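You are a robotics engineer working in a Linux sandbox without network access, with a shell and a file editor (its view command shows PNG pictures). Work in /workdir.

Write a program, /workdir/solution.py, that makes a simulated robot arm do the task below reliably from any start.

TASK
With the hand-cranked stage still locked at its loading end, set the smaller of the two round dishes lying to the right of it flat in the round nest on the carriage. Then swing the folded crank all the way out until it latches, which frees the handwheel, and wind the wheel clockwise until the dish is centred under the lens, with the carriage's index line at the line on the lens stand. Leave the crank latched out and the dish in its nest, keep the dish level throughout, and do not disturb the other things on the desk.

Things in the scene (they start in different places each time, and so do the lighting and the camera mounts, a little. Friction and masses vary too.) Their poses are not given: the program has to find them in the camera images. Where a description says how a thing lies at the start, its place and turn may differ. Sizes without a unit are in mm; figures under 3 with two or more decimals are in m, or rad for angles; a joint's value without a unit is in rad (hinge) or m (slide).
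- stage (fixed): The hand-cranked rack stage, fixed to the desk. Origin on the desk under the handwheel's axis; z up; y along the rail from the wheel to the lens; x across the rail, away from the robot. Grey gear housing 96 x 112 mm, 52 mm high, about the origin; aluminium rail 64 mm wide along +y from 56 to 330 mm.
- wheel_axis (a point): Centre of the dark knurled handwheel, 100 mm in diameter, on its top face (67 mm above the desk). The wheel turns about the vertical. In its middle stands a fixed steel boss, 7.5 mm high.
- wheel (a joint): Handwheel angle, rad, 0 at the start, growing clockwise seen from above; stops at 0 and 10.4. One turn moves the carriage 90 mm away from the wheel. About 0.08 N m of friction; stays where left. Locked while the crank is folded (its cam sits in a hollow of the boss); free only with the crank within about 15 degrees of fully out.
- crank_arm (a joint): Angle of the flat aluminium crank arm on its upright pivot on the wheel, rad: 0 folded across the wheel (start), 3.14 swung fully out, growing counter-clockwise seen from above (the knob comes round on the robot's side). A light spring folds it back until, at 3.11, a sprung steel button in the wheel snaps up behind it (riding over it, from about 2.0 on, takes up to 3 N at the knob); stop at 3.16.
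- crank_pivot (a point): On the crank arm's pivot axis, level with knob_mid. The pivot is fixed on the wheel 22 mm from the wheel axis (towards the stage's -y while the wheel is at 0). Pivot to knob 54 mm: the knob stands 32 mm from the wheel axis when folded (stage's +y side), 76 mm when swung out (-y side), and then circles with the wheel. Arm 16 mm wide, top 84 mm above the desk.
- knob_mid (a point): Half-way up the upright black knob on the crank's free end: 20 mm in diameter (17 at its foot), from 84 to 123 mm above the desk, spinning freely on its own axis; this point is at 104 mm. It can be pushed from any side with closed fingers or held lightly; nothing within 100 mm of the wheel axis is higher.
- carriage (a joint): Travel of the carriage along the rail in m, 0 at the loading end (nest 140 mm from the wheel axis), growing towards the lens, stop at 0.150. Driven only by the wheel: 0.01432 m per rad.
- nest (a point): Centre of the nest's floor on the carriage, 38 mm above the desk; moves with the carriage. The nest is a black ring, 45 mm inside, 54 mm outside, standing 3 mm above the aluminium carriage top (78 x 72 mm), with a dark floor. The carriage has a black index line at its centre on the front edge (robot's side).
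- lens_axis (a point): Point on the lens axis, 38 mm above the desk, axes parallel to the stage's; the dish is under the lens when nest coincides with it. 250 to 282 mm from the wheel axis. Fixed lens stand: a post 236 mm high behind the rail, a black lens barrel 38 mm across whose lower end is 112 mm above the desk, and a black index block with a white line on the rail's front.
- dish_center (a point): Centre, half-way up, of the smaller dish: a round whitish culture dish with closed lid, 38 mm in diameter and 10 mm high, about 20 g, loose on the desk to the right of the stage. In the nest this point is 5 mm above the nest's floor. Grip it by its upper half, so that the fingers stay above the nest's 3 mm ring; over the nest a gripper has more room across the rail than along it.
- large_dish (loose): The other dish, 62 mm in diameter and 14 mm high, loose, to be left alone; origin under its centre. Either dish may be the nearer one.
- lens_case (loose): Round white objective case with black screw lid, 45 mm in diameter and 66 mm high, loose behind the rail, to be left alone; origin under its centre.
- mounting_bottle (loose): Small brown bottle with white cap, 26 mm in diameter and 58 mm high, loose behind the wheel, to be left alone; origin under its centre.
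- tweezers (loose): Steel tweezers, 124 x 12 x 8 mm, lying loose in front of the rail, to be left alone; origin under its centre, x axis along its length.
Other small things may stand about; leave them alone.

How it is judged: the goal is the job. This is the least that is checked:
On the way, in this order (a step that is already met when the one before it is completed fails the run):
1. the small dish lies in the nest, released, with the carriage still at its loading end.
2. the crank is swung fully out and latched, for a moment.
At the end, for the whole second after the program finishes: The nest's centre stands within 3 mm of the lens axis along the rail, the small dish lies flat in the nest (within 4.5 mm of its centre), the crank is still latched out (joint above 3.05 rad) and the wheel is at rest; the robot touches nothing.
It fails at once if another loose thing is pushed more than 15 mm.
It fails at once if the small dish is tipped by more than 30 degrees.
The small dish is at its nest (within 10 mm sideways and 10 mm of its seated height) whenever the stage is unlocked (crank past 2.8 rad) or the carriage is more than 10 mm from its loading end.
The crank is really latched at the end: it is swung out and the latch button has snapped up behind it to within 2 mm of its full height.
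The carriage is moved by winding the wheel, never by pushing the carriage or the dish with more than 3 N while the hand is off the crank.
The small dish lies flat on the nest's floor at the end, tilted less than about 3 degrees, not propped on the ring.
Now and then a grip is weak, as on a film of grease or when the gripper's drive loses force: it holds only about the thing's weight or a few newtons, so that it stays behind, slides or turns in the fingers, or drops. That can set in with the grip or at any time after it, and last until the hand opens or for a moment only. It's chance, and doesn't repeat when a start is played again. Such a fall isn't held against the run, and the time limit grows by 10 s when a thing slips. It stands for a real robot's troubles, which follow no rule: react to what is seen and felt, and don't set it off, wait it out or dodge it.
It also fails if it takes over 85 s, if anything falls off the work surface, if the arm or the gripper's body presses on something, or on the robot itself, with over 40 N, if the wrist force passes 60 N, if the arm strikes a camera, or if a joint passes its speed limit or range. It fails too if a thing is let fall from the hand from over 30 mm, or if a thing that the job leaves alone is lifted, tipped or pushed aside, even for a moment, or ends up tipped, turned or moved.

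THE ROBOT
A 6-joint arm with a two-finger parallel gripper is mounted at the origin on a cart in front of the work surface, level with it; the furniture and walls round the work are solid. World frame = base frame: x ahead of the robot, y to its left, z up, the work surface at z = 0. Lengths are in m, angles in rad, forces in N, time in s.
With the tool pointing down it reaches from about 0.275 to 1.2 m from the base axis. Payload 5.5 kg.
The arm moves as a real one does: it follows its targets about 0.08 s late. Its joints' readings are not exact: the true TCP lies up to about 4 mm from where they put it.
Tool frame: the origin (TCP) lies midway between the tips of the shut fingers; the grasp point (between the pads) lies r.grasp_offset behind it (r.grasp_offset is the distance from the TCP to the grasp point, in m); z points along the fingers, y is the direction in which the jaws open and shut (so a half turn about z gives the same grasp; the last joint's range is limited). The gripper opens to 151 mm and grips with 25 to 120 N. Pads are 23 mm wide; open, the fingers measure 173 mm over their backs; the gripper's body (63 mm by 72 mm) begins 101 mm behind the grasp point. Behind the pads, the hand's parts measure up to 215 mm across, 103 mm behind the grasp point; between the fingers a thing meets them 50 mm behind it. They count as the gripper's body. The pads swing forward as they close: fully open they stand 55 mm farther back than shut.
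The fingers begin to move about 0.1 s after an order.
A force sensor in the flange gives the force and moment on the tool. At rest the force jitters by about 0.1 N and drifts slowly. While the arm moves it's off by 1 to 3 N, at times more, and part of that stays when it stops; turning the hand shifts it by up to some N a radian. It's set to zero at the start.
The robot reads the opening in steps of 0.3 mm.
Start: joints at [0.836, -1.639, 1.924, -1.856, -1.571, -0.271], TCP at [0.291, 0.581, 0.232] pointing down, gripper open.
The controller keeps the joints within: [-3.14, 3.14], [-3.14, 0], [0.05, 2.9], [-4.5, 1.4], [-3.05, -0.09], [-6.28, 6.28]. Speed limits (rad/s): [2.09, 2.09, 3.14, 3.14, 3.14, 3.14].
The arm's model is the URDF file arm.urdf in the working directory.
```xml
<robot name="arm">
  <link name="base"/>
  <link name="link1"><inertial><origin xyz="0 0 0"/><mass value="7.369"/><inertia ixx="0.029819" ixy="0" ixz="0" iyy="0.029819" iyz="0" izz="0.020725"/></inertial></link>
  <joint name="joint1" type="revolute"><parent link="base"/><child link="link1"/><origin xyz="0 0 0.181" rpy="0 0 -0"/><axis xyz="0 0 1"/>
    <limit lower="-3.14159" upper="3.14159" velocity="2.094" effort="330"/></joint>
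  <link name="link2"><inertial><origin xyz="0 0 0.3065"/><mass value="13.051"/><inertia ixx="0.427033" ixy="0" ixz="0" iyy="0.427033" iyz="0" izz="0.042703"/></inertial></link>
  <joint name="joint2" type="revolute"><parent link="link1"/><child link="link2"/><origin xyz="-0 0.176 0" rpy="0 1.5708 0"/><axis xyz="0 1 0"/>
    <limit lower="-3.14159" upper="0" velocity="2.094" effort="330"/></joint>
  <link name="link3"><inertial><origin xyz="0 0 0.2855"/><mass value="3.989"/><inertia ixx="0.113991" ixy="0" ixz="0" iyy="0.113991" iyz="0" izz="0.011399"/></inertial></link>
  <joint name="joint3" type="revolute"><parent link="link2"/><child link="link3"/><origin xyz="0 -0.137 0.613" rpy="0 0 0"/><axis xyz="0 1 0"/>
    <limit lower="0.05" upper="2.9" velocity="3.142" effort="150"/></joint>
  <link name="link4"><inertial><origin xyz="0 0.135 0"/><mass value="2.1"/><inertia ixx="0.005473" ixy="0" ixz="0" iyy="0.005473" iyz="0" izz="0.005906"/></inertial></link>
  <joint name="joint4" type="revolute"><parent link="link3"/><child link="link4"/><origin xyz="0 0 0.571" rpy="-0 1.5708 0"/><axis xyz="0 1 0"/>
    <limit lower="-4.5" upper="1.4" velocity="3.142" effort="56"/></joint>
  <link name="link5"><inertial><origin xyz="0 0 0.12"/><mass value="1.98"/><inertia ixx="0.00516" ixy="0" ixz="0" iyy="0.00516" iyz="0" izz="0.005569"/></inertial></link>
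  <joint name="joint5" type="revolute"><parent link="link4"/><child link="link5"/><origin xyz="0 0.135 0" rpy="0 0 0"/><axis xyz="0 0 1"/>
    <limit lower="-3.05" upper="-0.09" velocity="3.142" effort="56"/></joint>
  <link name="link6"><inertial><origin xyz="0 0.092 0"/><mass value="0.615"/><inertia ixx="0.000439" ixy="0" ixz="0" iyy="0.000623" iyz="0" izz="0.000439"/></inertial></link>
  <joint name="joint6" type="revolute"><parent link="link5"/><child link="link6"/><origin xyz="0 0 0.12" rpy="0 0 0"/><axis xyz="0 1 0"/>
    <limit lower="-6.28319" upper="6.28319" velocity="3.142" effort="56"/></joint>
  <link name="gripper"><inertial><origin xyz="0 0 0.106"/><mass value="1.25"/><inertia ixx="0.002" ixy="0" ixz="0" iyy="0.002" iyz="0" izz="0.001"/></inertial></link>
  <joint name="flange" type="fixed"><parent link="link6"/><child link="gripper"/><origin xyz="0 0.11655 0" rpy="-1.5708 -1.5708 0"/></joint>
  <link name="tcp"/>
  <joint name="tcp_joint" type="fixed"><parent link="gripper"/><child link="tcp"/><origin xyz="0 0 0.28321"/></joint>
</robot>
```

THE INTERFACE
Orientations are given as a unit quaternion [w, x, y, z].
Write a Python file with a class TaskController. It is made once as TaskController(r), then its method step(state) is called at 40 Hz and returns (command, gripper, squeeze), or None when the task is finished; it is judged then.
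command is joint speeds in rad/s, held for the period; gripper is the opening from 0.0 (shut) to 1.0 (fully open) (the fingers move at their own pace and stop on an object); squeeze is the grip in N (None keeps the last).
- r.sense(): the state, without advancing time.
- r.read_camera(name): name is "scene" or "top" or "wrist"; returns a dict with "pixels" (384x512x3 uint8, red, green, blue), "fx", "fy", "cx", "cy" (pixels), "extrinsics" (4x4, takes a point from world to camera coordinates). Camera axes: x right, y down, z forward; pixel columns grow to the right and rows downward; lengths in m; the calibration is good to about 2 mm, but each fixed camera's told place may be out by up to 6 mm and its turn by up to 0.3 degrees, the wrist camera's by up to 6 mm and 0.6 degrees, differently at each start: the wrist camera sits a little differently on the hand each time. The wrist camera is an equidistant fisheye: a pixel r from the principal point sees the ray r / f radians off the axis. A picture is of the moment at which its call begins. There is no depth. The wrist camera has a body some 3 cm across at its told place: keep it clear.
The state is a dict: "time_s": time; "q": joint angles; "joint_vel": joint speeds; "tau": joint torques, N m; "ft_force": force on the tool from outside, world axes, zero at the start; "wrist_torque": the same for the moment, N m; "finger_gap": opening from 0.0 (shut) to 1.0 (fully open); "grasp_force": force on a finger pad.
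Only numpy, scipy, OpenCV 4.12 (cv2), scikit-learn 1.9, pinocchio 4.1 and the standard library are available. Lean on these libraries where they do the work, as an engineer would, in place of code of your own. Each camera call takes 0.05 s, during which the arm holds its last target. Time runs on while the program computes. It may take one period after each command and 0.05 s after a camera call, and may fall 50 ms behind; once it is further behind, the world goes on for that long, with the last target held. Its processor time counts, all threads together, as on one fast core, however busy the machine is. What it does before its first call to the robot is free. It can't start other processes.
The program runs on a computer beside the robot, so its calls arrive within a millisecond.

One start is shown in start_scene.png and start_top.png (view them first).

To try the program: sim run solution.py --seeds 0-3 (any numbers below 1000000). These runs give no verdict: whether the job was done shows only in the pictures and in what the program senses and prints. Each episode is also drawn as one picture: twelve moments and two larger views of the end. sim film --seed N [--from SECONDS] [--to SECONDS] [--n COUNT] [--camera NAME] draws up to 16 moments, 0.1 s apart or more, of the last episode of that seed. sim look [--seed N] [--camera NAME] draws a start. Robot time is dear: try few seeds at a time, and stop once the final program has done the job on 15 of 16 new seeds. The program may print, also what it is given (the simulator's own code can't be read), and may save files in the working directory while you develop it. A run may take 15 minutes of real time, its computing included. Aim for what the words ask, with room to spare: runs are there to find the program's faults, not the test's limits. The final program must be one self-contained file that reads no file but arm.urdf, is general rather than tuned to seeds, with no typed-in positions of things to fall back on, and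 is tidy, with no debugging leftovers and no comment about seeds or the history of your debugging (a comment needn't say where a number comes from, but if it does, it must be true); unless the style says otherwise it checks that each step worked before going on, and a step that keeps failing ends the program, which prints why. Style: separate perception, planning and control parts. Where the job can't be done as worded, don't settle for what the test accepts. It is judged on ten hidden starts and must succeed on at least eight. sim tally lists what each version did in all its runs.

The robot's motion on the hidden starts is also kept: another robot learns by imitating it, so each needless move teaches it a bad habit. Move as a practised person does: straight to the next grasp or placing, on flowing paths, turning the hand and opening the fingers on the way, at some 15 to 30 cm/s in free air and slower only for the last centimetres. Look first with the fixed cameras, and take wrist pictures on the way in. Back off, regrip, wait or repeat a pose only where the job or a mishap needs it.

View /workdir/start_scene.png

View /workdir/start_top.png

```bash
cd /workdir; ls -la; sim --help; sim run --help; sim look --help; sim film --help; nproc; python3 -V
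```

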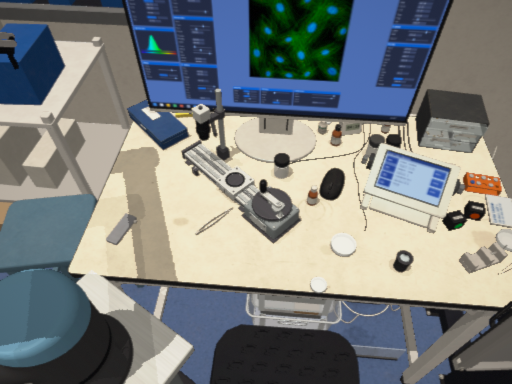

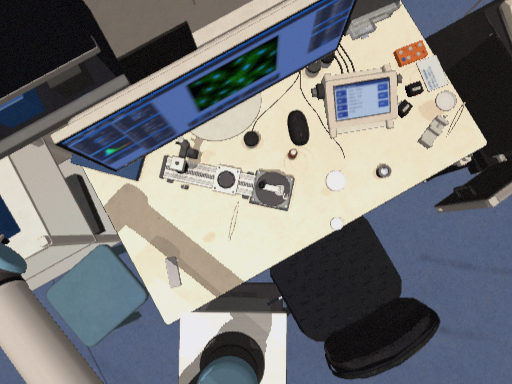

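```text
total 584
drwxr-xr-x  3 agent agent   4096 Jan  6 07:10 .
drwxr-xr-x 23 root  root    4096 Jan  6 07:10 ..
-rw-r--r--  1 agent agent   2863 Jan  1  1970 arm.urdf
drwxr-xr-x  2 agent agent   4096 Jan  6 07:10 pics
-rw-r--r--  1 agent agent 253481 Jan  1  1970 start_scene.png
-rw-r--r--  1 agent agent 326511 Jan  1  1970 start_top.png
usage: sim [-h] {run,look,film,tally} ...

positional arguments:
  {run,look,film,tally}

options:
  -h, --help            show this help message and exit
usage: sim run [-h] [--seeds SEEDS] [--film] program

positional arguments:
  program

options:
  -h, --help     show this help message and exit
  --seeds SEEDS
  --film
usage: sim look [-h] [--seed SEED] [--camera CAMERA]

options:
  -h, --help       show this help message and exit
  --seed SEED
  --camera CAMERA
usage: sim film [-h] [--seed SEED] [--from START] [--to STOP] [--n N]
                [--camera CAMERA]

options:
  -h, --help       show this help message and exit
  --seed SEED
  --from START
  --to STOP
  --n N
  --camera CAMERA
4
Python 3.13.15
```

```bash
cd /workdir; mkdir -p dev data; cat > dev/cap.py <<'E'
import pickle, time, numpy as np
class TaskController:
    def __init__(s, r):
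        s.r=r
        d={n:r.read_camera(n) for n in ("scene","top","wrist")}
        d['state']=r.sense()
        print(d['state'], r.grasp_offset, [a for a in dir(r) if a[0]!='_'])
        for n in ("scene","top","wrist"):
            print(n,{k:v for k,v in d[n].items() if k!='pixels'}); print(np.linalg.inv(d[n]['extrinsics']).round(4))
        pickle.dump(d,open('data/start_%d.pkl'%time.time_ns(),'wb'))
    def step(s,st): return None
E
time sim run dev/cap.py --seeds 0-1; sim look --seed 1 --camera wrist; sim look --seed 2; ls pics data
```

```text
seed 0: ran (1.45 s)
  peaks (forces smoothed over 0.04 s; joint_speed as a share of its limit): {'wrist_N': 0.04, 'joint_speed': 0.0}
  printed:
    {'time_s': 0.15, 'q': array([ 0.83599714, -1.6386989 ,  1.92419948, -1.85629974, -1.57079842,
           -0.27099919]), 'joint_vel': array([ 0.00014277,  0.00132076, -0.00373713, -0.00059469, -0.00097424,
           -0.00160445]), 'tau': array([ 3.50266590e-02, -4.06757052e+01, -4.71211704e+01, -4.56459010e+00,
           -2.80660147e-02,  3.54498774e-02]), 'ft_force': array([-0.02953328,  0.15537353, -0.08846868]), 'wrist_torque': array([-0.00891765,  0.00416537,  0.01859717]), 'grasp_force': 0.0, 'finger_gap': 1.0003846153846154} 0.018 ['IKError', 'grasp_offset', 'read_camera', 'sense']
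    scene {'fx': 387.7192597023197, 'fy': 387.7192597023197, 'cx': 258.32696608668175, 'cy': 193.51314950714334, 'extrinsics': array([[ 0.5470824 , -0.83676329, -0.02297933, -0.33482055],
           [-0.64738315, -0.40554245, -0.64531417,  0.3488845 ],
           [ 0.53065612,  0.36791646, -0.76357159,  0.79850821],
           [ 0.        ,  0.        ,  0.        ,  1.        ]])}
    [[ 0.5471 -0.6474  0.5307 -0.0147]
     [-0.8368 -0.4055  0.3679 -0.4325]
     [-0.023  -0.6453 -0.7636  0.8272]
     [ 0.      0.      0.      1.    ]]
    top {'fx': 489.85428944941276, 'fy': 489.85428944941276, 'cx': 254.41204598516205, 'cy': 187.85752160245622, 'extrinsics': array([[ 0.00266644, -0.999995  ,  0.00169813, -0.04659697],
           [-0.99499408, -0.00282274, -0.09989405,  0.53409374],
           [ 0.09989835, -0.00142327, -0.99499663,  1.41784075],
           [ 0.        ,  0.        ,  0.        ,  1.        ]])}
    [[ 2.7000e-03 -9.9500e-01  9.9900e-02  3.8990e-01]
     [-1.0000e+00 -2.8000e-03 -1.4000e-03 -4.3100e-02]
     [ 1.7000e-03 -9.9900e-02 -9.9500e-01  1.4642e+00]
     [ 0.0000e+00  0.0000e+00  0.0000e+00  1.0000e+00]]
    wrist {'fx': 326.1930365023946, 'fy': 326.1930365023946, 'cx': 253.90426664172065, 'cy': 192.30960551700642, 'extrinsics': array([[ 8.94249789e-01, -4.47568154e-01, -2.49079607e-04,
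            -2.03410499e-02],
           [-4.26723783e-01, -8.52769928e-01,  3.01148241e-01,
             5.58252421e-01],
           [-1.34996770e-01, -2.69195462e-01, -9.53577304e-01,
             6.54373948e-01],
           [ 0.00000000e+00,  0.00000000e+00,  0.00000000e+00,
             1.00000000e+00]])}
    [[ 8.942e-01 -4.267e-01 -1.350e-01  3.447e-01]
     [-4.476e-01 -8.528e-01 -2.692e-01  6.431e-01]
     [-2.000e-04  3.011e-01 -9.536e-01  4.559e-01]
     [ 0.000e+00  0.000e+00  0.000e+00  1.000e+00]]
seed 1: ran (1.45 s)
  peaks (forces smoothed over 0.04 s; joint_speed as a share of its limit): {'wrist_N': 0.04, 'joint_speed': 0.0}
  printed:
    {'time_s': 0.15, 'q': array([ 0.83599824, -1.63870102,  1.92419922, -1.85630046, -1.57079862,
           -0.2710008 ]), 'joint_vel': array([ 0.00017686, -0.00168233, -0.00244954,  0.00071431, -0.00022964,
            0.0027269 ]), 'tau': array([-5.41971845e-02, -4.05107488e+01, -4.71652236e+01, -4.49507929e+00,
            5.20500918e-02,  2.15627708e-02]), 'ft_force': array([ 0.14318465, -0.01379408,  0.04016412]), 'wrist_torque': array([ 0.01635305, -0.0005953 ,  0.00045046]), 'grasp_force': 0.0, 'finger_gap': 1.0003846153846154} 0.018 ['IKError', 'grasp_offset', 'read_camera', 'sense']
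    scene {'fx': 387.7192597023197, 'fy': 387.7192597023197, 'cx': 258.32696608668175, 'cy': 193.51314950714334, 'extrinsics': array([[ 0.55929754, -0.8289597 , -0.00347541, -0.34119411],
           [-0.62668075, -0.42006851, -0.65636399,  0.37165573],
           [ 0.54263938,  0.36928073, -0.75443637,  0.77816746],
           [ 0.        ,  0.        ,  0.        ,  1.        ]])}
    [[ 0.5593 -0.6267  0.5426  0.0015]
     [-0.829  -0.4201  0.3693 -0.4141]
     [-0.0035 -0.6564 -0.7544  0.8298]
     [ 0.      0.      0.      1.    ]]
    top {'fx': 489.85428944941276, 'fy': 489.85428944941276, 'cx': 254.41204598516205, 'cy': 187.85752160245622, 'extrinsics': array([[-0.01926647, -0.99980382,  0.00459668, -0.05295318],
           [-0.9968788 ,  0.01885764, -0.07666191,  0.50138119],
           [ 0.07656019, -0.00605934, -0.99704655,  1.42522401],
           [ 0.        ,  0.        ,  0.        ,  1.        ]])}
    [[-0.0193 -0.9969  0.0766  0.3897]
     [-0.9998  0.0189 -0.0061 -0.0538]
     [ 0.0046 -0.0767 -0.997   1.4597]
     [ 0.      0.      0.      1.    ]]
    wrist {'fx': 326.1930365023946, 'fy': 326.1930365023946, 'cx': 253.90426664172065, 'cy': 192.30960551700642, 'extrinsics': array([[ 8.94249789e-01, -4.47568154e-01, -2.49079607e-04,
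            -2.03445889e-02],
           [-4.26723783e-01, -8.52769928e-01,  3.01148241e-01,
             5.58251062e-01],
           [-1.34996770e-01, -2.69195462e-01, -9.53577304e-01,
             6.54377779e-01],
           [ 0.00000000e+00,  0.00000000e+00,  0.00000000e+00,
             1.00000000e+00]])}
    [[ 8.942e-01 -4.267e-01 -1.350e-01  3.448e-01]
     [-4.476e-01 -8.528e-01 -2.692e-01  6.431e-01]
     [-2.000e-04  3.011e-01 -9.536e-01  4.559e-01]
     [ 0.000e+00  0.000e+00  0.000e+00  1.000e+00]]
2 run
picture: /workdir/pics/look_1.png
picture: /workdir/pics/look_2.png
data:
start_1799219523239691924.pkl
start_1799219523604580789.pkl

pics:
look_1.png
look_2.png

real	0m44.958s
user	0m0.048s
sys	0m0.024s
```

```bash
cd /workdir; for s in 3 4 5 6 7 8 9 10; do sim look --seed $s >/dev/null; done; python3 -c "
import cv2,glob
for f in sorted(glob.glob('pics/*')): print(f,cv2.imread(f).shape)"
```

View /workdir/pics/look_1.png

View /workdir/pics/look_2.png

```text
pics/look_1.png (384, 512, 3)
pics/look_10.png (384, 512, 3)
pics/look_2.png (384, 512, 3)
pics/look_3.png (384, 512, 3)
pics/look_4.png (384, 512, 3)
pics/look_5.png (384, 512, 3)
pics/look_6.png (384, 512, 3)
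pics/look_7.png (384, 512, 3)
pics/look_8.png (384, 512, 3)
pics/look_9.png (384, 512, 3)
```

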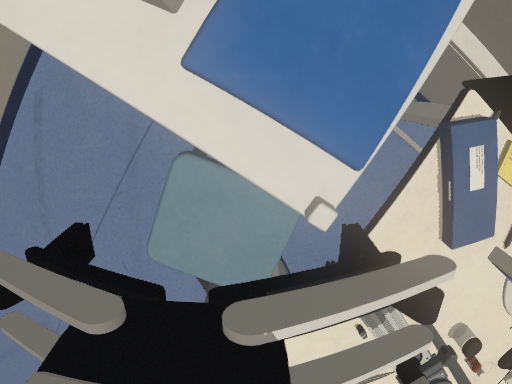

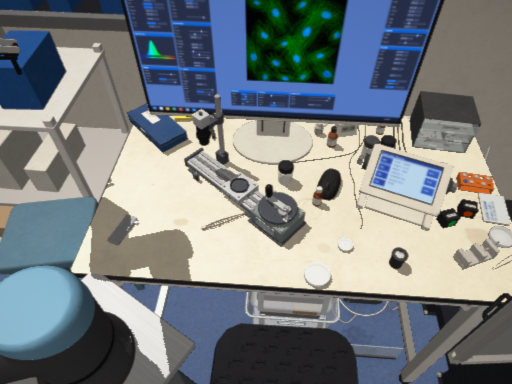

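```bash
cd /workdir; python3 -c "
import cv2,glob,numpy as np
ims=[cv2.imread('pics/look_%d.png'%i)[70:320,90:470] for i in range(3,11)]
ims=[cv2.resize(i,None,fx=1.3,fy=1.3,interpolation=cv2.INTER_CUBIC) for i in ims]
ims.append(ims[0]*0)
cv2.imwrite('pics/m.png',np.vstack([np.hstack(ims[i:i+3]) for i in (0,3,6)]))"; sim run dev/cap.py --seeds 2-11 | grep -c ran; ls data
```

View /workdir/pics/m.png

```text
10
start_1799219523239691924.pkl
start_1799219523604580789.pkl
start_1799219698727699835.pkl
start_1799219698803743732.pkl
start_1799219699319623902.pkl
start_1799219699788425664.pkl
start_1799219706799463042.pkl
start_1799219708927087446.pkl
start_1799219711594413088.pkl
start_1799219712581973847.pkl
start_1799219714920896812.pkl
start_1799219718356857969.pkl
```

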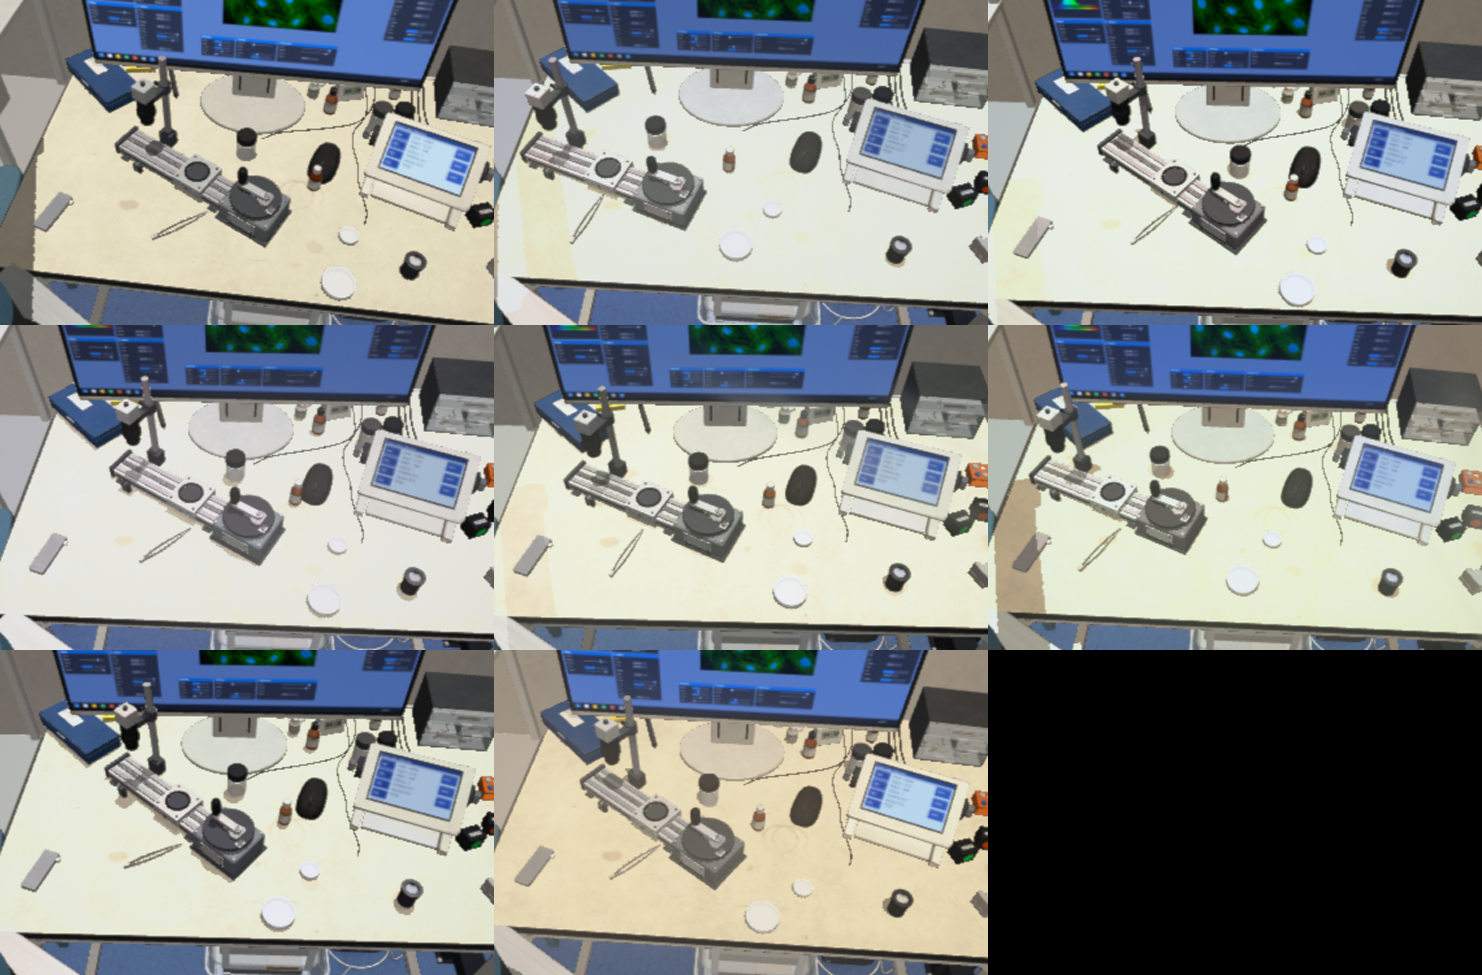

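```bash
cd /workdir; cat > dev/util.py <<'E'
import numpy as np, cv2, pickle, glob
def proj(c,P,fish=False):
    E=c['extrinsics']; Q=P@E[:3,:3].T+E[:3,3]
    if fish:
        r=np.hypot(Q[...,0],Q[...,1]); s=np.arctan2(r,Q[...,2])/np.maximum(r,1e-9)
    else: s=1/Q[...,2]
    return np.stack([c['cx']+c['fx']*Q[...,0]*s,c['cy']+c['fy']*Q[...,1]*s],-1)
def rect(c,z,x0,x1,y0,y1,res,fish=False):
    X,Y=np.meshgrid(np.arange(x1,x0,-res),np.arange(y1,y0,-res),indexing='ij')
    uv=proj(c,np.stack([X,Y,X*0+z],-1),fish).astype(np.float32)
    return cv2.remap(c['pixels'],uv[...,0],uv[...,1],cv2.INTER_CUBIC)
def save(f,im): cv2.imwrite(f,im[...,::-1])
starts=[pickle.load(open(f,'rb')) for f in sorted(glob.glob('/workdir/data/start_*.pkl'))]
E
cd dev; python3 -c "
from util import *
ims=[rect(d['top'],0,0.25,0.8,-0.45,0.35,0.0016) for d in starts]
save('../pics/m.png',np.vstack([np.hstack(ims[i:i+3]) for i in (0,3,6,9)]))
d=starts[0]
save('../pics/m2.png',np.vstack([rect(d[n],0.038,0.35,0.7,-0.3,0.3,0.0005) for n in ('top','scene')]))
"
```

View /workdir/pics/m.png

View /workdir/pics/m2.png

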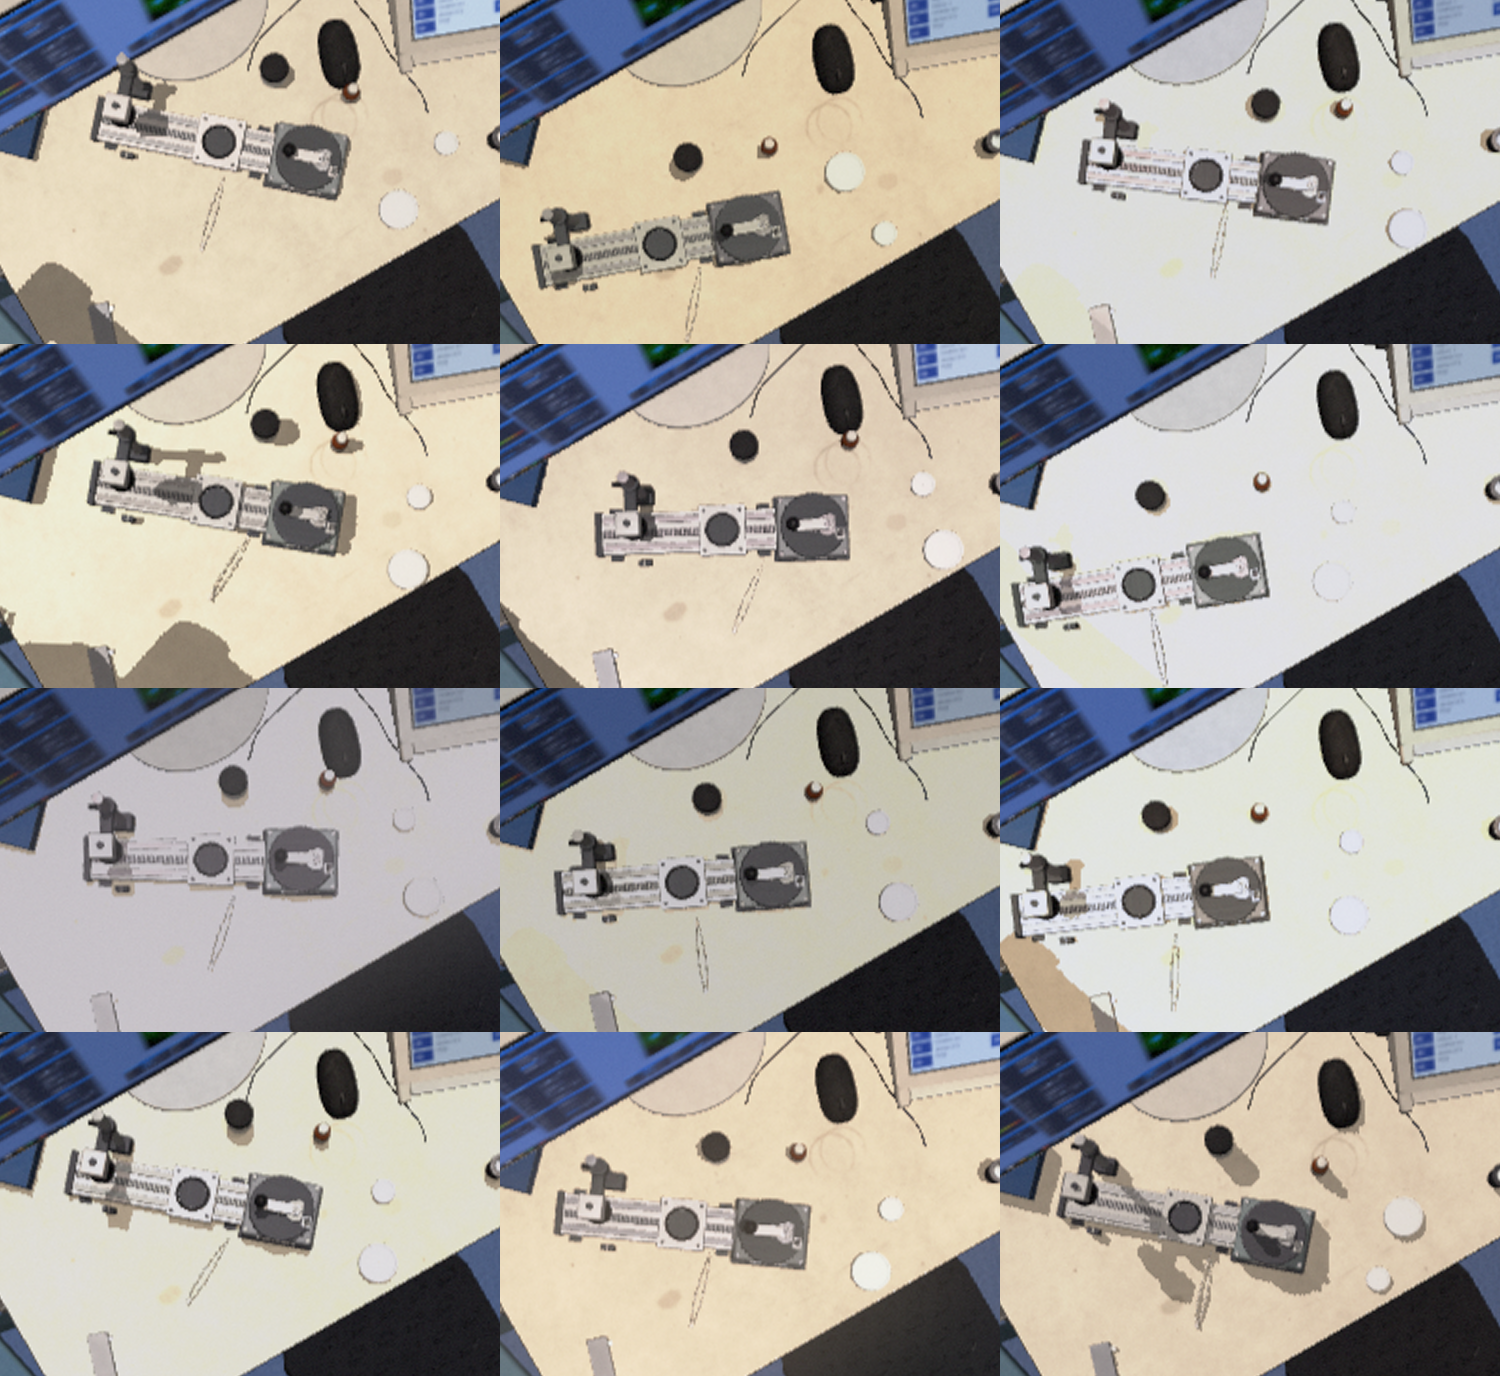

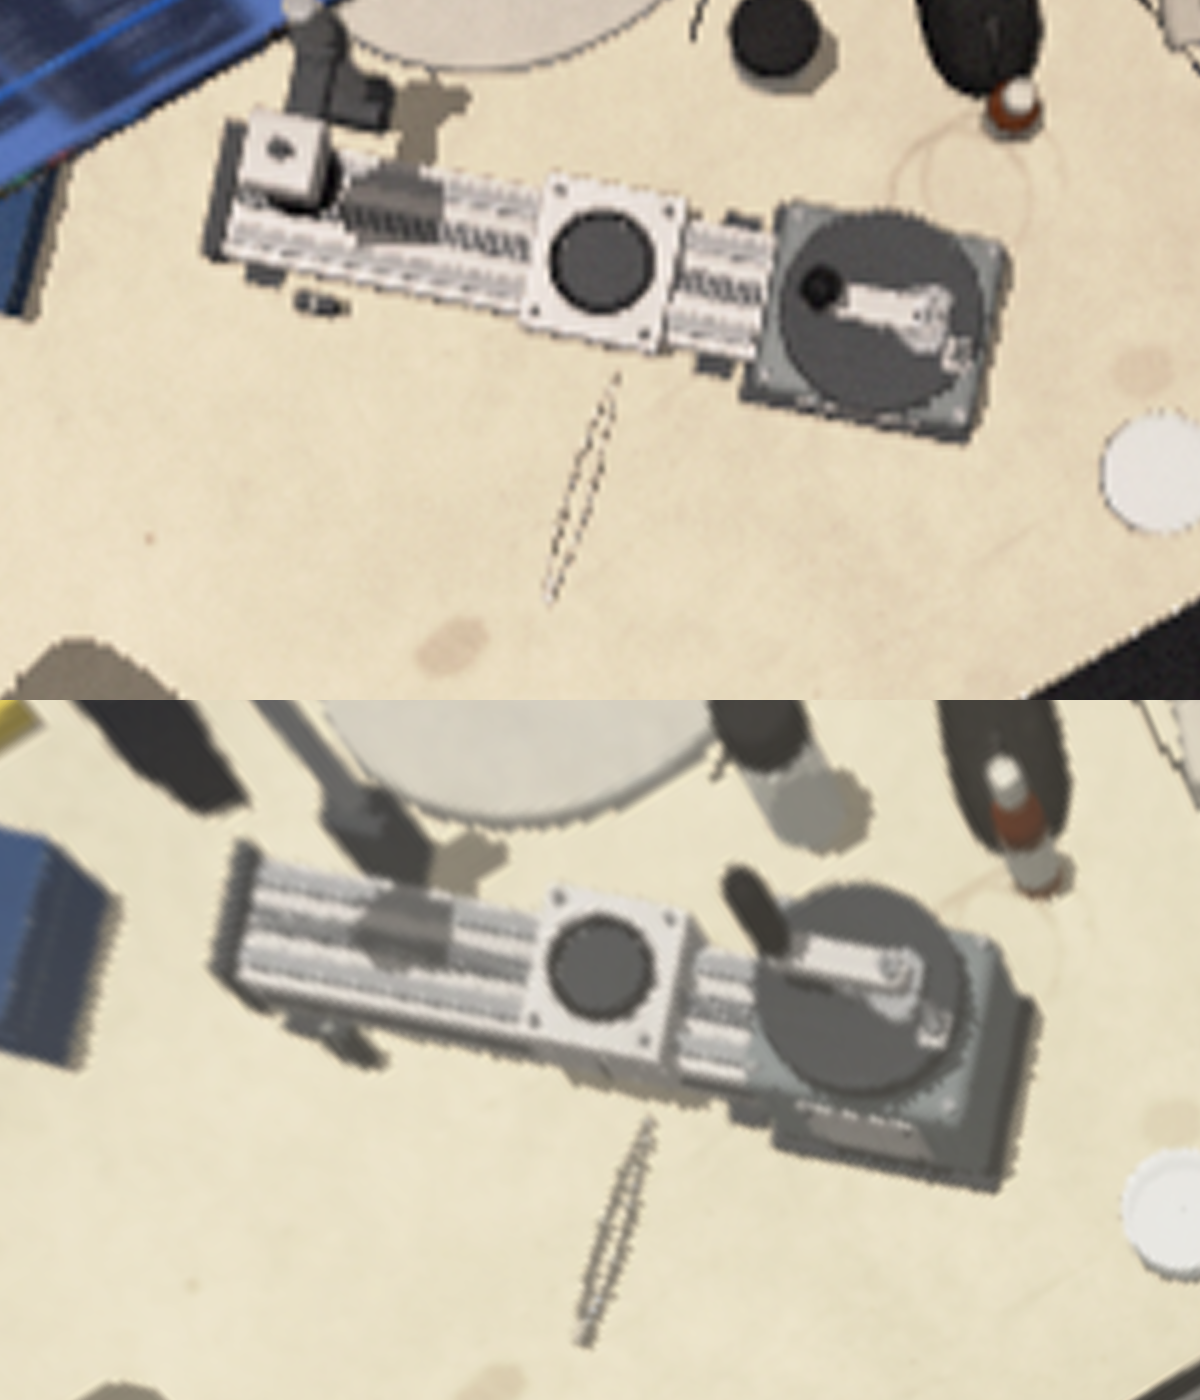

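```bash
cd /workdir/dev; cat > coarse.py <<'E'
from util import *
import time
def grid(x0,x1,y0,y1,res):
    return np.stack(np.meshgrid(np.arange(x0,x1,res),np.arange(y0,y1,res),indexing='ij'),-1)
def sample(c,img,xy,z):
    uv=proj(c,np.concatenate([xy,np.full(xy.shape[:-1]+(1,),z)],-1)).astype(np.float32)
    return cv2.remap(img,uv[...,0],uv[...,1],cv2.INTER_LINEAR,borderMode=cv2.BORDER_REPLICATE)
def find_stage(c):
    res=0.004; G=grid(0.1,1.05,-0.6,0.7,res)
    im=sample(c,cv2.cvtColor(c['pixels'],cv2.COLOR_RGB2GRAY).astype(np.float32),G,0.05)
    best=[]
    T=grid(-0.072,0.0721,-0.14,0.1401,res)
    for yaw in np.radians(np.arange(-40,41,4)):
        x=T[...,0]*np.cos(yaw)+T[...,1]*np.sin(yaw); y=-T[...,0]*np.sin(yaw)+T[...,1]*np.cos(yaw)+0.07
        t=np.ones(x.shape,np.float32)
        t[(abs(x)<0.048)&(abs(y)<0.056)]=0.35
        t[np.hypot(x,y)<0.05]=0.1
        t[(abs(x)<0.008)&(abs(y+0.005)<0.025)]=0.9
        t[np.hypot(x,y-0.14)<0.027]=0.0
        s=cv2.matchTemplate(im,t,cv2.TM_CCOEFF_NORMED)
        i,j=np.unravel_index(s.argmax(),s.shape)
        p=G[i,j]-T[0,0]-0.07*np.array([-np.sin(yaw),np.cos(yaw)])
        best.append((s.max(),p,yaw))
    return max(best,key=lambda b:b[0])
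if __name__=='__main__':
    cv2.setNumThreads(1)
    for d in starts:
        t=time.time(); s,p,yaw=find_stage(d['top']); print(round(s,2),p.round(3),np.degrees(yaw).round(),time.time()-t)
E
python3 coarse.py
python3 -c "
from util import *
import pinocchio as pin
m=pin.buildModelFromUrdf('../arm.urdf');d=m.createData();s=starts[0]
pin.framesForwardKinematics(m,d,s['state']['q']);T=d.oMf[m.getFrameId('tcp')].homogeneous
print(T.round(4));print((np.linalg.inv(T)@np.linalg.inv(s['wrist']['extrinsics'])).round(4))
save('../pics/m.png',np.vstack([np.hstack([s['wrist']['pixels'] for s in starts[i:i+3]]) for i in (0,3,6)]))
"
```

View /workdir/pics/m.png

```text
0.82 [ 0.541 -0.14 ] -12.0 0.06102871894836426
0.81 [ 0.43  -0.049] 8.0 0.044869422912597656
0.83 [ 0.494 -0.117] -8.0 0.042832374572753906
0.73 [ 0.522 -0.137] -8.0 0.04524707794189453
0.84 [ 0.509 -0.146] 4.0 0.04772639274597168
0.84 [ 0.434 -0.017] 8.0 0.04666566848754883
0.83 [ 0.52 -0.13] 0.0 0.05120444297790527
0.85 [ 0.497 -0.082] 4.0 0.0476839542388916
0.84 [ 0.474 -0.017] 8.0 0.04732918739318848
0.79 [ 0.505 -0.096] -12.0 0.048185110092163086
0.84 [ 0.479 -0.082] -4.0 0.04685211181640625
0.73 [ 0.469 -0.084] -12.0 0.04858899116516113
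[[ 0.4473  0.8944  0.      0.2908]
 [ 0.8944 -0.4473 -0.      0.5813]
 [-0.      0.     -1.      0.232 ]
 [ 0.      0.      0.      1.    ]]
[[-2.000e-04 -9.536e-01 -3.011e-01  7.940e-02]
 [ 1.000e+00 -2.000e-04 -3.000e-04  2.060e-02]
 [ 3.000e-04 -3.011e-01  9.536e-01 -2.239e-01]
 [ 0.000e+00  0.000e+00  0.000e+00  1.000e+00]]
```

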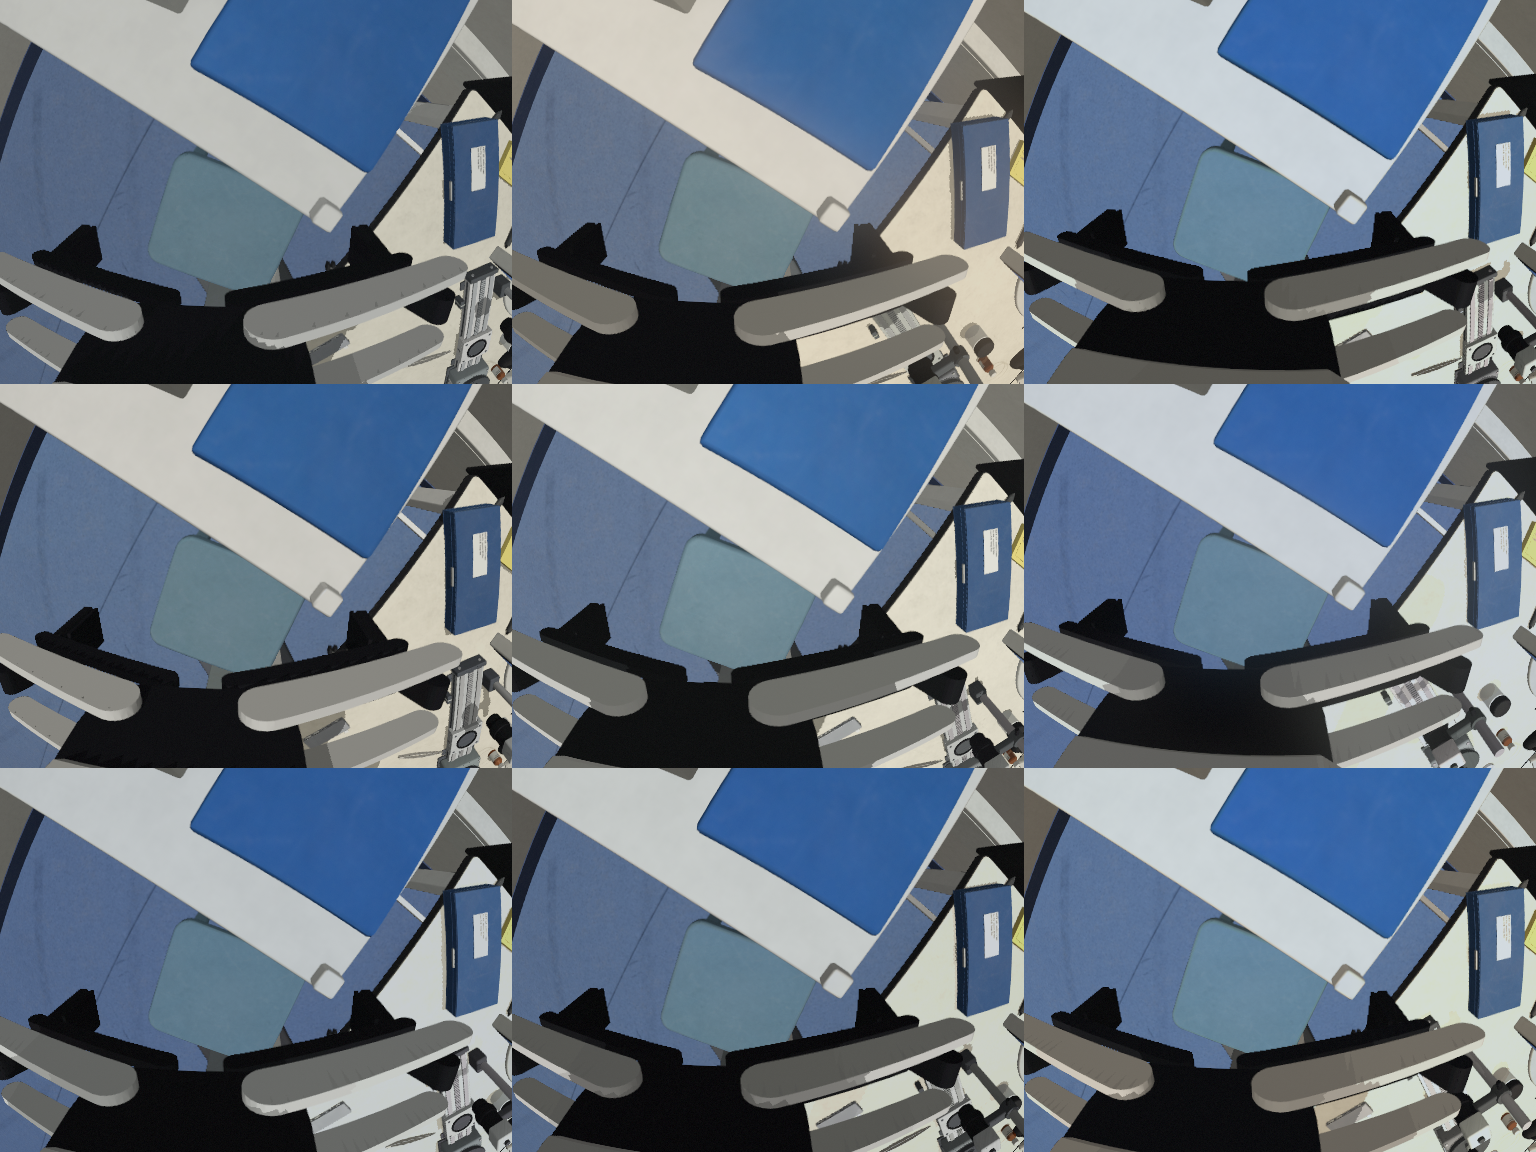

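```bash
cd /workdir/dev; cat > dish.py <<'E'
from coarse import *
def ringscore(c,G,res,R,z):
    rgb=c['pixels'].astype(np.float32)
    f=np.dstack([rgb.mean(2),2.5*(rgb[...,2]-0.5*(rgb[...,0]+rgb[...,1])),2.5*(rgb[...,0]-rgb[...,1])])
    im=cv2.GaussianBlur(sample(c,f,G,z),(0,0),0.7)
    gx=cv2.Sobel(im,cv2.CV_32F,0,1)/8; gy=cv2.Sobel(im,cv2.CV_32F,1,0)/8
    xx=(gx*gx).sum(2); yy=(gy*gy).sum(2); xy=(gx*gy).sum(2)
    n=xx+yy+2.0**2*2
    a=(xx-yy)/n; b=2*xy/n
    k=int(R/res)+4; u,v=np.mgrid[-k:k+1,-k:k+1]*res
    w=np.exp(-0.5*((np.hypot(u,v)-R)/0.002)**2); w/=w.sum(); t=2*np.arctan2(v,u)
    return cv2.filter2D(a,-1,w*np.cos(t))+cv2.filter2D(b,-1,w*np.sin(t)), im
def find(d,p,yaw):
    res=0.002
    L=grid(-0.2,0.2,-0.38,-0.06,res); Rm=np.array([[np.cos(yaw),-np.sin(yaw)],[np.sin(yaw),np.cos(yaw)]])
    G=L@Rm.T+p
    out=[]
    for R,z in ((0.019,0.008),(0.031,0.011)):
        s1,im=ringscore(d['top'],G,res,R,z); s2,_=ringscore(d['scene'],G,res,R,z)
        s=s1+cv2.dilate(s2,np.ones((7,7)))
        l=[]
        for _ in range(3):
            i,j=np.unravel_index(s.argmax(),s.shape); l.append((round(float(s[i,j]),2),round(float(s1[i,j]),2),L[i,j].round(3).tolist(),G[i,j],int(im[i,j,0]))); cv2.circle(s,(int(j),int(i)),10,-1,-1)
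        out.append(l)
    return out
if __name__=='__main__':
  for d in starts:
    s,p,yaw=find_stage(d['top']); t=time.time(); o=find(d,p,yaw); print(round(time.time()-t,3))
    for l in o: print('   ',[(x[0],x[1],x[2],x[4]) for x in l])
E
python3 dish.py
```

```text
0.196
    [(1.81, 0.9, [0.074, -0.21], 221), (1.4, 0.76, [0.096, -0.294], 190), (0.92, 0.11, [0.116, -0.296], 82)]
    [(1.83, 0.91, [-0.044, -0.158], 225), (0.8, 0.37, [0.108, -0.288], 144), (0.76, 0.36, [0.092, -0.302], 122)]
0.118
    [(1.8, 0.9, [-0.032, -0.214], 221), (0.73, 0.36, [0.064, -0.172], 221), (0.68, 0.36, [0.078, -0.152], 221)]
    [(1.83, 0.93, [0.074, -0.164], 221), (0.85, 0.05, [0.088, -0.18], 220), (0.71, 0.07, [0.064, -0.182], 221)]
0.134
    [(1.66, 0.79, [0.07, -0.168], 222), (1.38, 0.82, [0.128, -0.322], 200), (1.11, 0.49, [0.122, -0.302], 74)]
    [(1.73, 0.82, [-0.034, -0.19], 222), (0.95, 0.44, [0.132, -0.31], 148), (0.64, 0.3, [0.058, -0.156], 214)]
0.135
    [(1.78, 0.88, [0.056, -0.174], 230), (1.33, 0.66, [0.106, -0.296], 216), (0.77, 0.37, [0.024, -0.062], 123)]
    [(1.81, 0.9, [-0.06, -0.172], 231), (1.0, 0.52, [0.094, -0.304], 171), (0.9, 0.14, [-0.078, -0.162], 231)]
0.131
    [(1.79, 0.88, [0.054, -0.182], 227), (1.33, 0.68, [0.046, -0.306], 170), (0.95, 0.11, [0.082, -0.298], 209)]
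    [(1.83, 0.91, [-0.052, -0.208], 233), (0.78, 0.19, [-0.068, -0.194], 234), (0.77, 0.36, [0.056, -0.308], 143)]
0.124
    [(1.3, 0.46, [0.07, -0.19], 225), (0.95, 0.52, [0.136, -0.068], 172), (0.87, 0.41, [0.038, -0.264], 220)]
    [(1.26, 0.41, [-0.032, -0.156], 225), (0.87, 0.42, [0.138, -0.184], 223), (0.74, 0.35, [0.148, -0.202], 223)]
0.128
    [(1.31, 0.62, [0.054, -0.316], 143), (1.21, 0.41, [0.072, -0.164], 198), (0.98, 0.12, [0.094, -0.306], 196)]
    [(1.28, 0.47, [-0.054, -0.19], 196), (0.82, 0.4, [0.166, -0.064], 64), (0.78, 0.45, [0.054, -0.32], 177)]
0.131
    [(1.72, 0.84, [0.074, -0.176], 196), (1.01, 0.45, [0.05, -0.364], 101), (0.87, 0.38, [0.002, -0.194], 185)]
    [(1.75, 0.85, [-0.054, -0.2], 197), (1.07, 0.51, [0.178, -0.124], 25), (0.88, 0.36, [0.054, -0.372], 183)]
0.123
    [(1.67, 0.8, [0.054, -0.202], 230), (1.0, 0.48, [0.004, -0.264], 218), (0.8, 0.41, [0.17, -0.208], 36)]
    [(1.67, 0.77, [-0.062, -0.182], 230), (1.14, 0.54, [0.182, -0.206], 36), (0.93, 0.49, [0.104, -0.192], 221)]
0.123
    [(1.73, 0.83, [0.072, -0.154], 223), (1.51, 0.74, [0.156, -0.328], 180), (1.11, 0.5, [0.136, -0.322], 103)]
    [(1.78, 0.86, [-0.042, -0.168], 222), (0.92, 0.21, [-0.062, -0.166], 222), (0.83, 0.52, [0.14, -0.33], 153)]
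0.137
    [(1.83, 0.92, [0.05, -0.19], 235), (1.4, 0.76, [0.122, -0.354], 231), (1.01, 0.15, [0.16, -0.344], 214)]
    [(1.85, 0.95, [-0.05, -0.164], 237), (0.89, 0.41, [0.13, -0.354], 170), (0.57, 0.35, [0.112, -0.364], 130)]
0.13
    [(1.8, 0.9, [-0.028, -0.178], 218), (1.37, 0.82, [0.172, -0.336], 217), (1.06, 0.53, [0.144, -0.364], 134)]
    [(1.84, 0.92, [0.078, -0.196], 220), (0.84, 0.4, [-0.04, -0.176], 219), (0.8, 0.39, [-0.024, -0.19], 216)]
```

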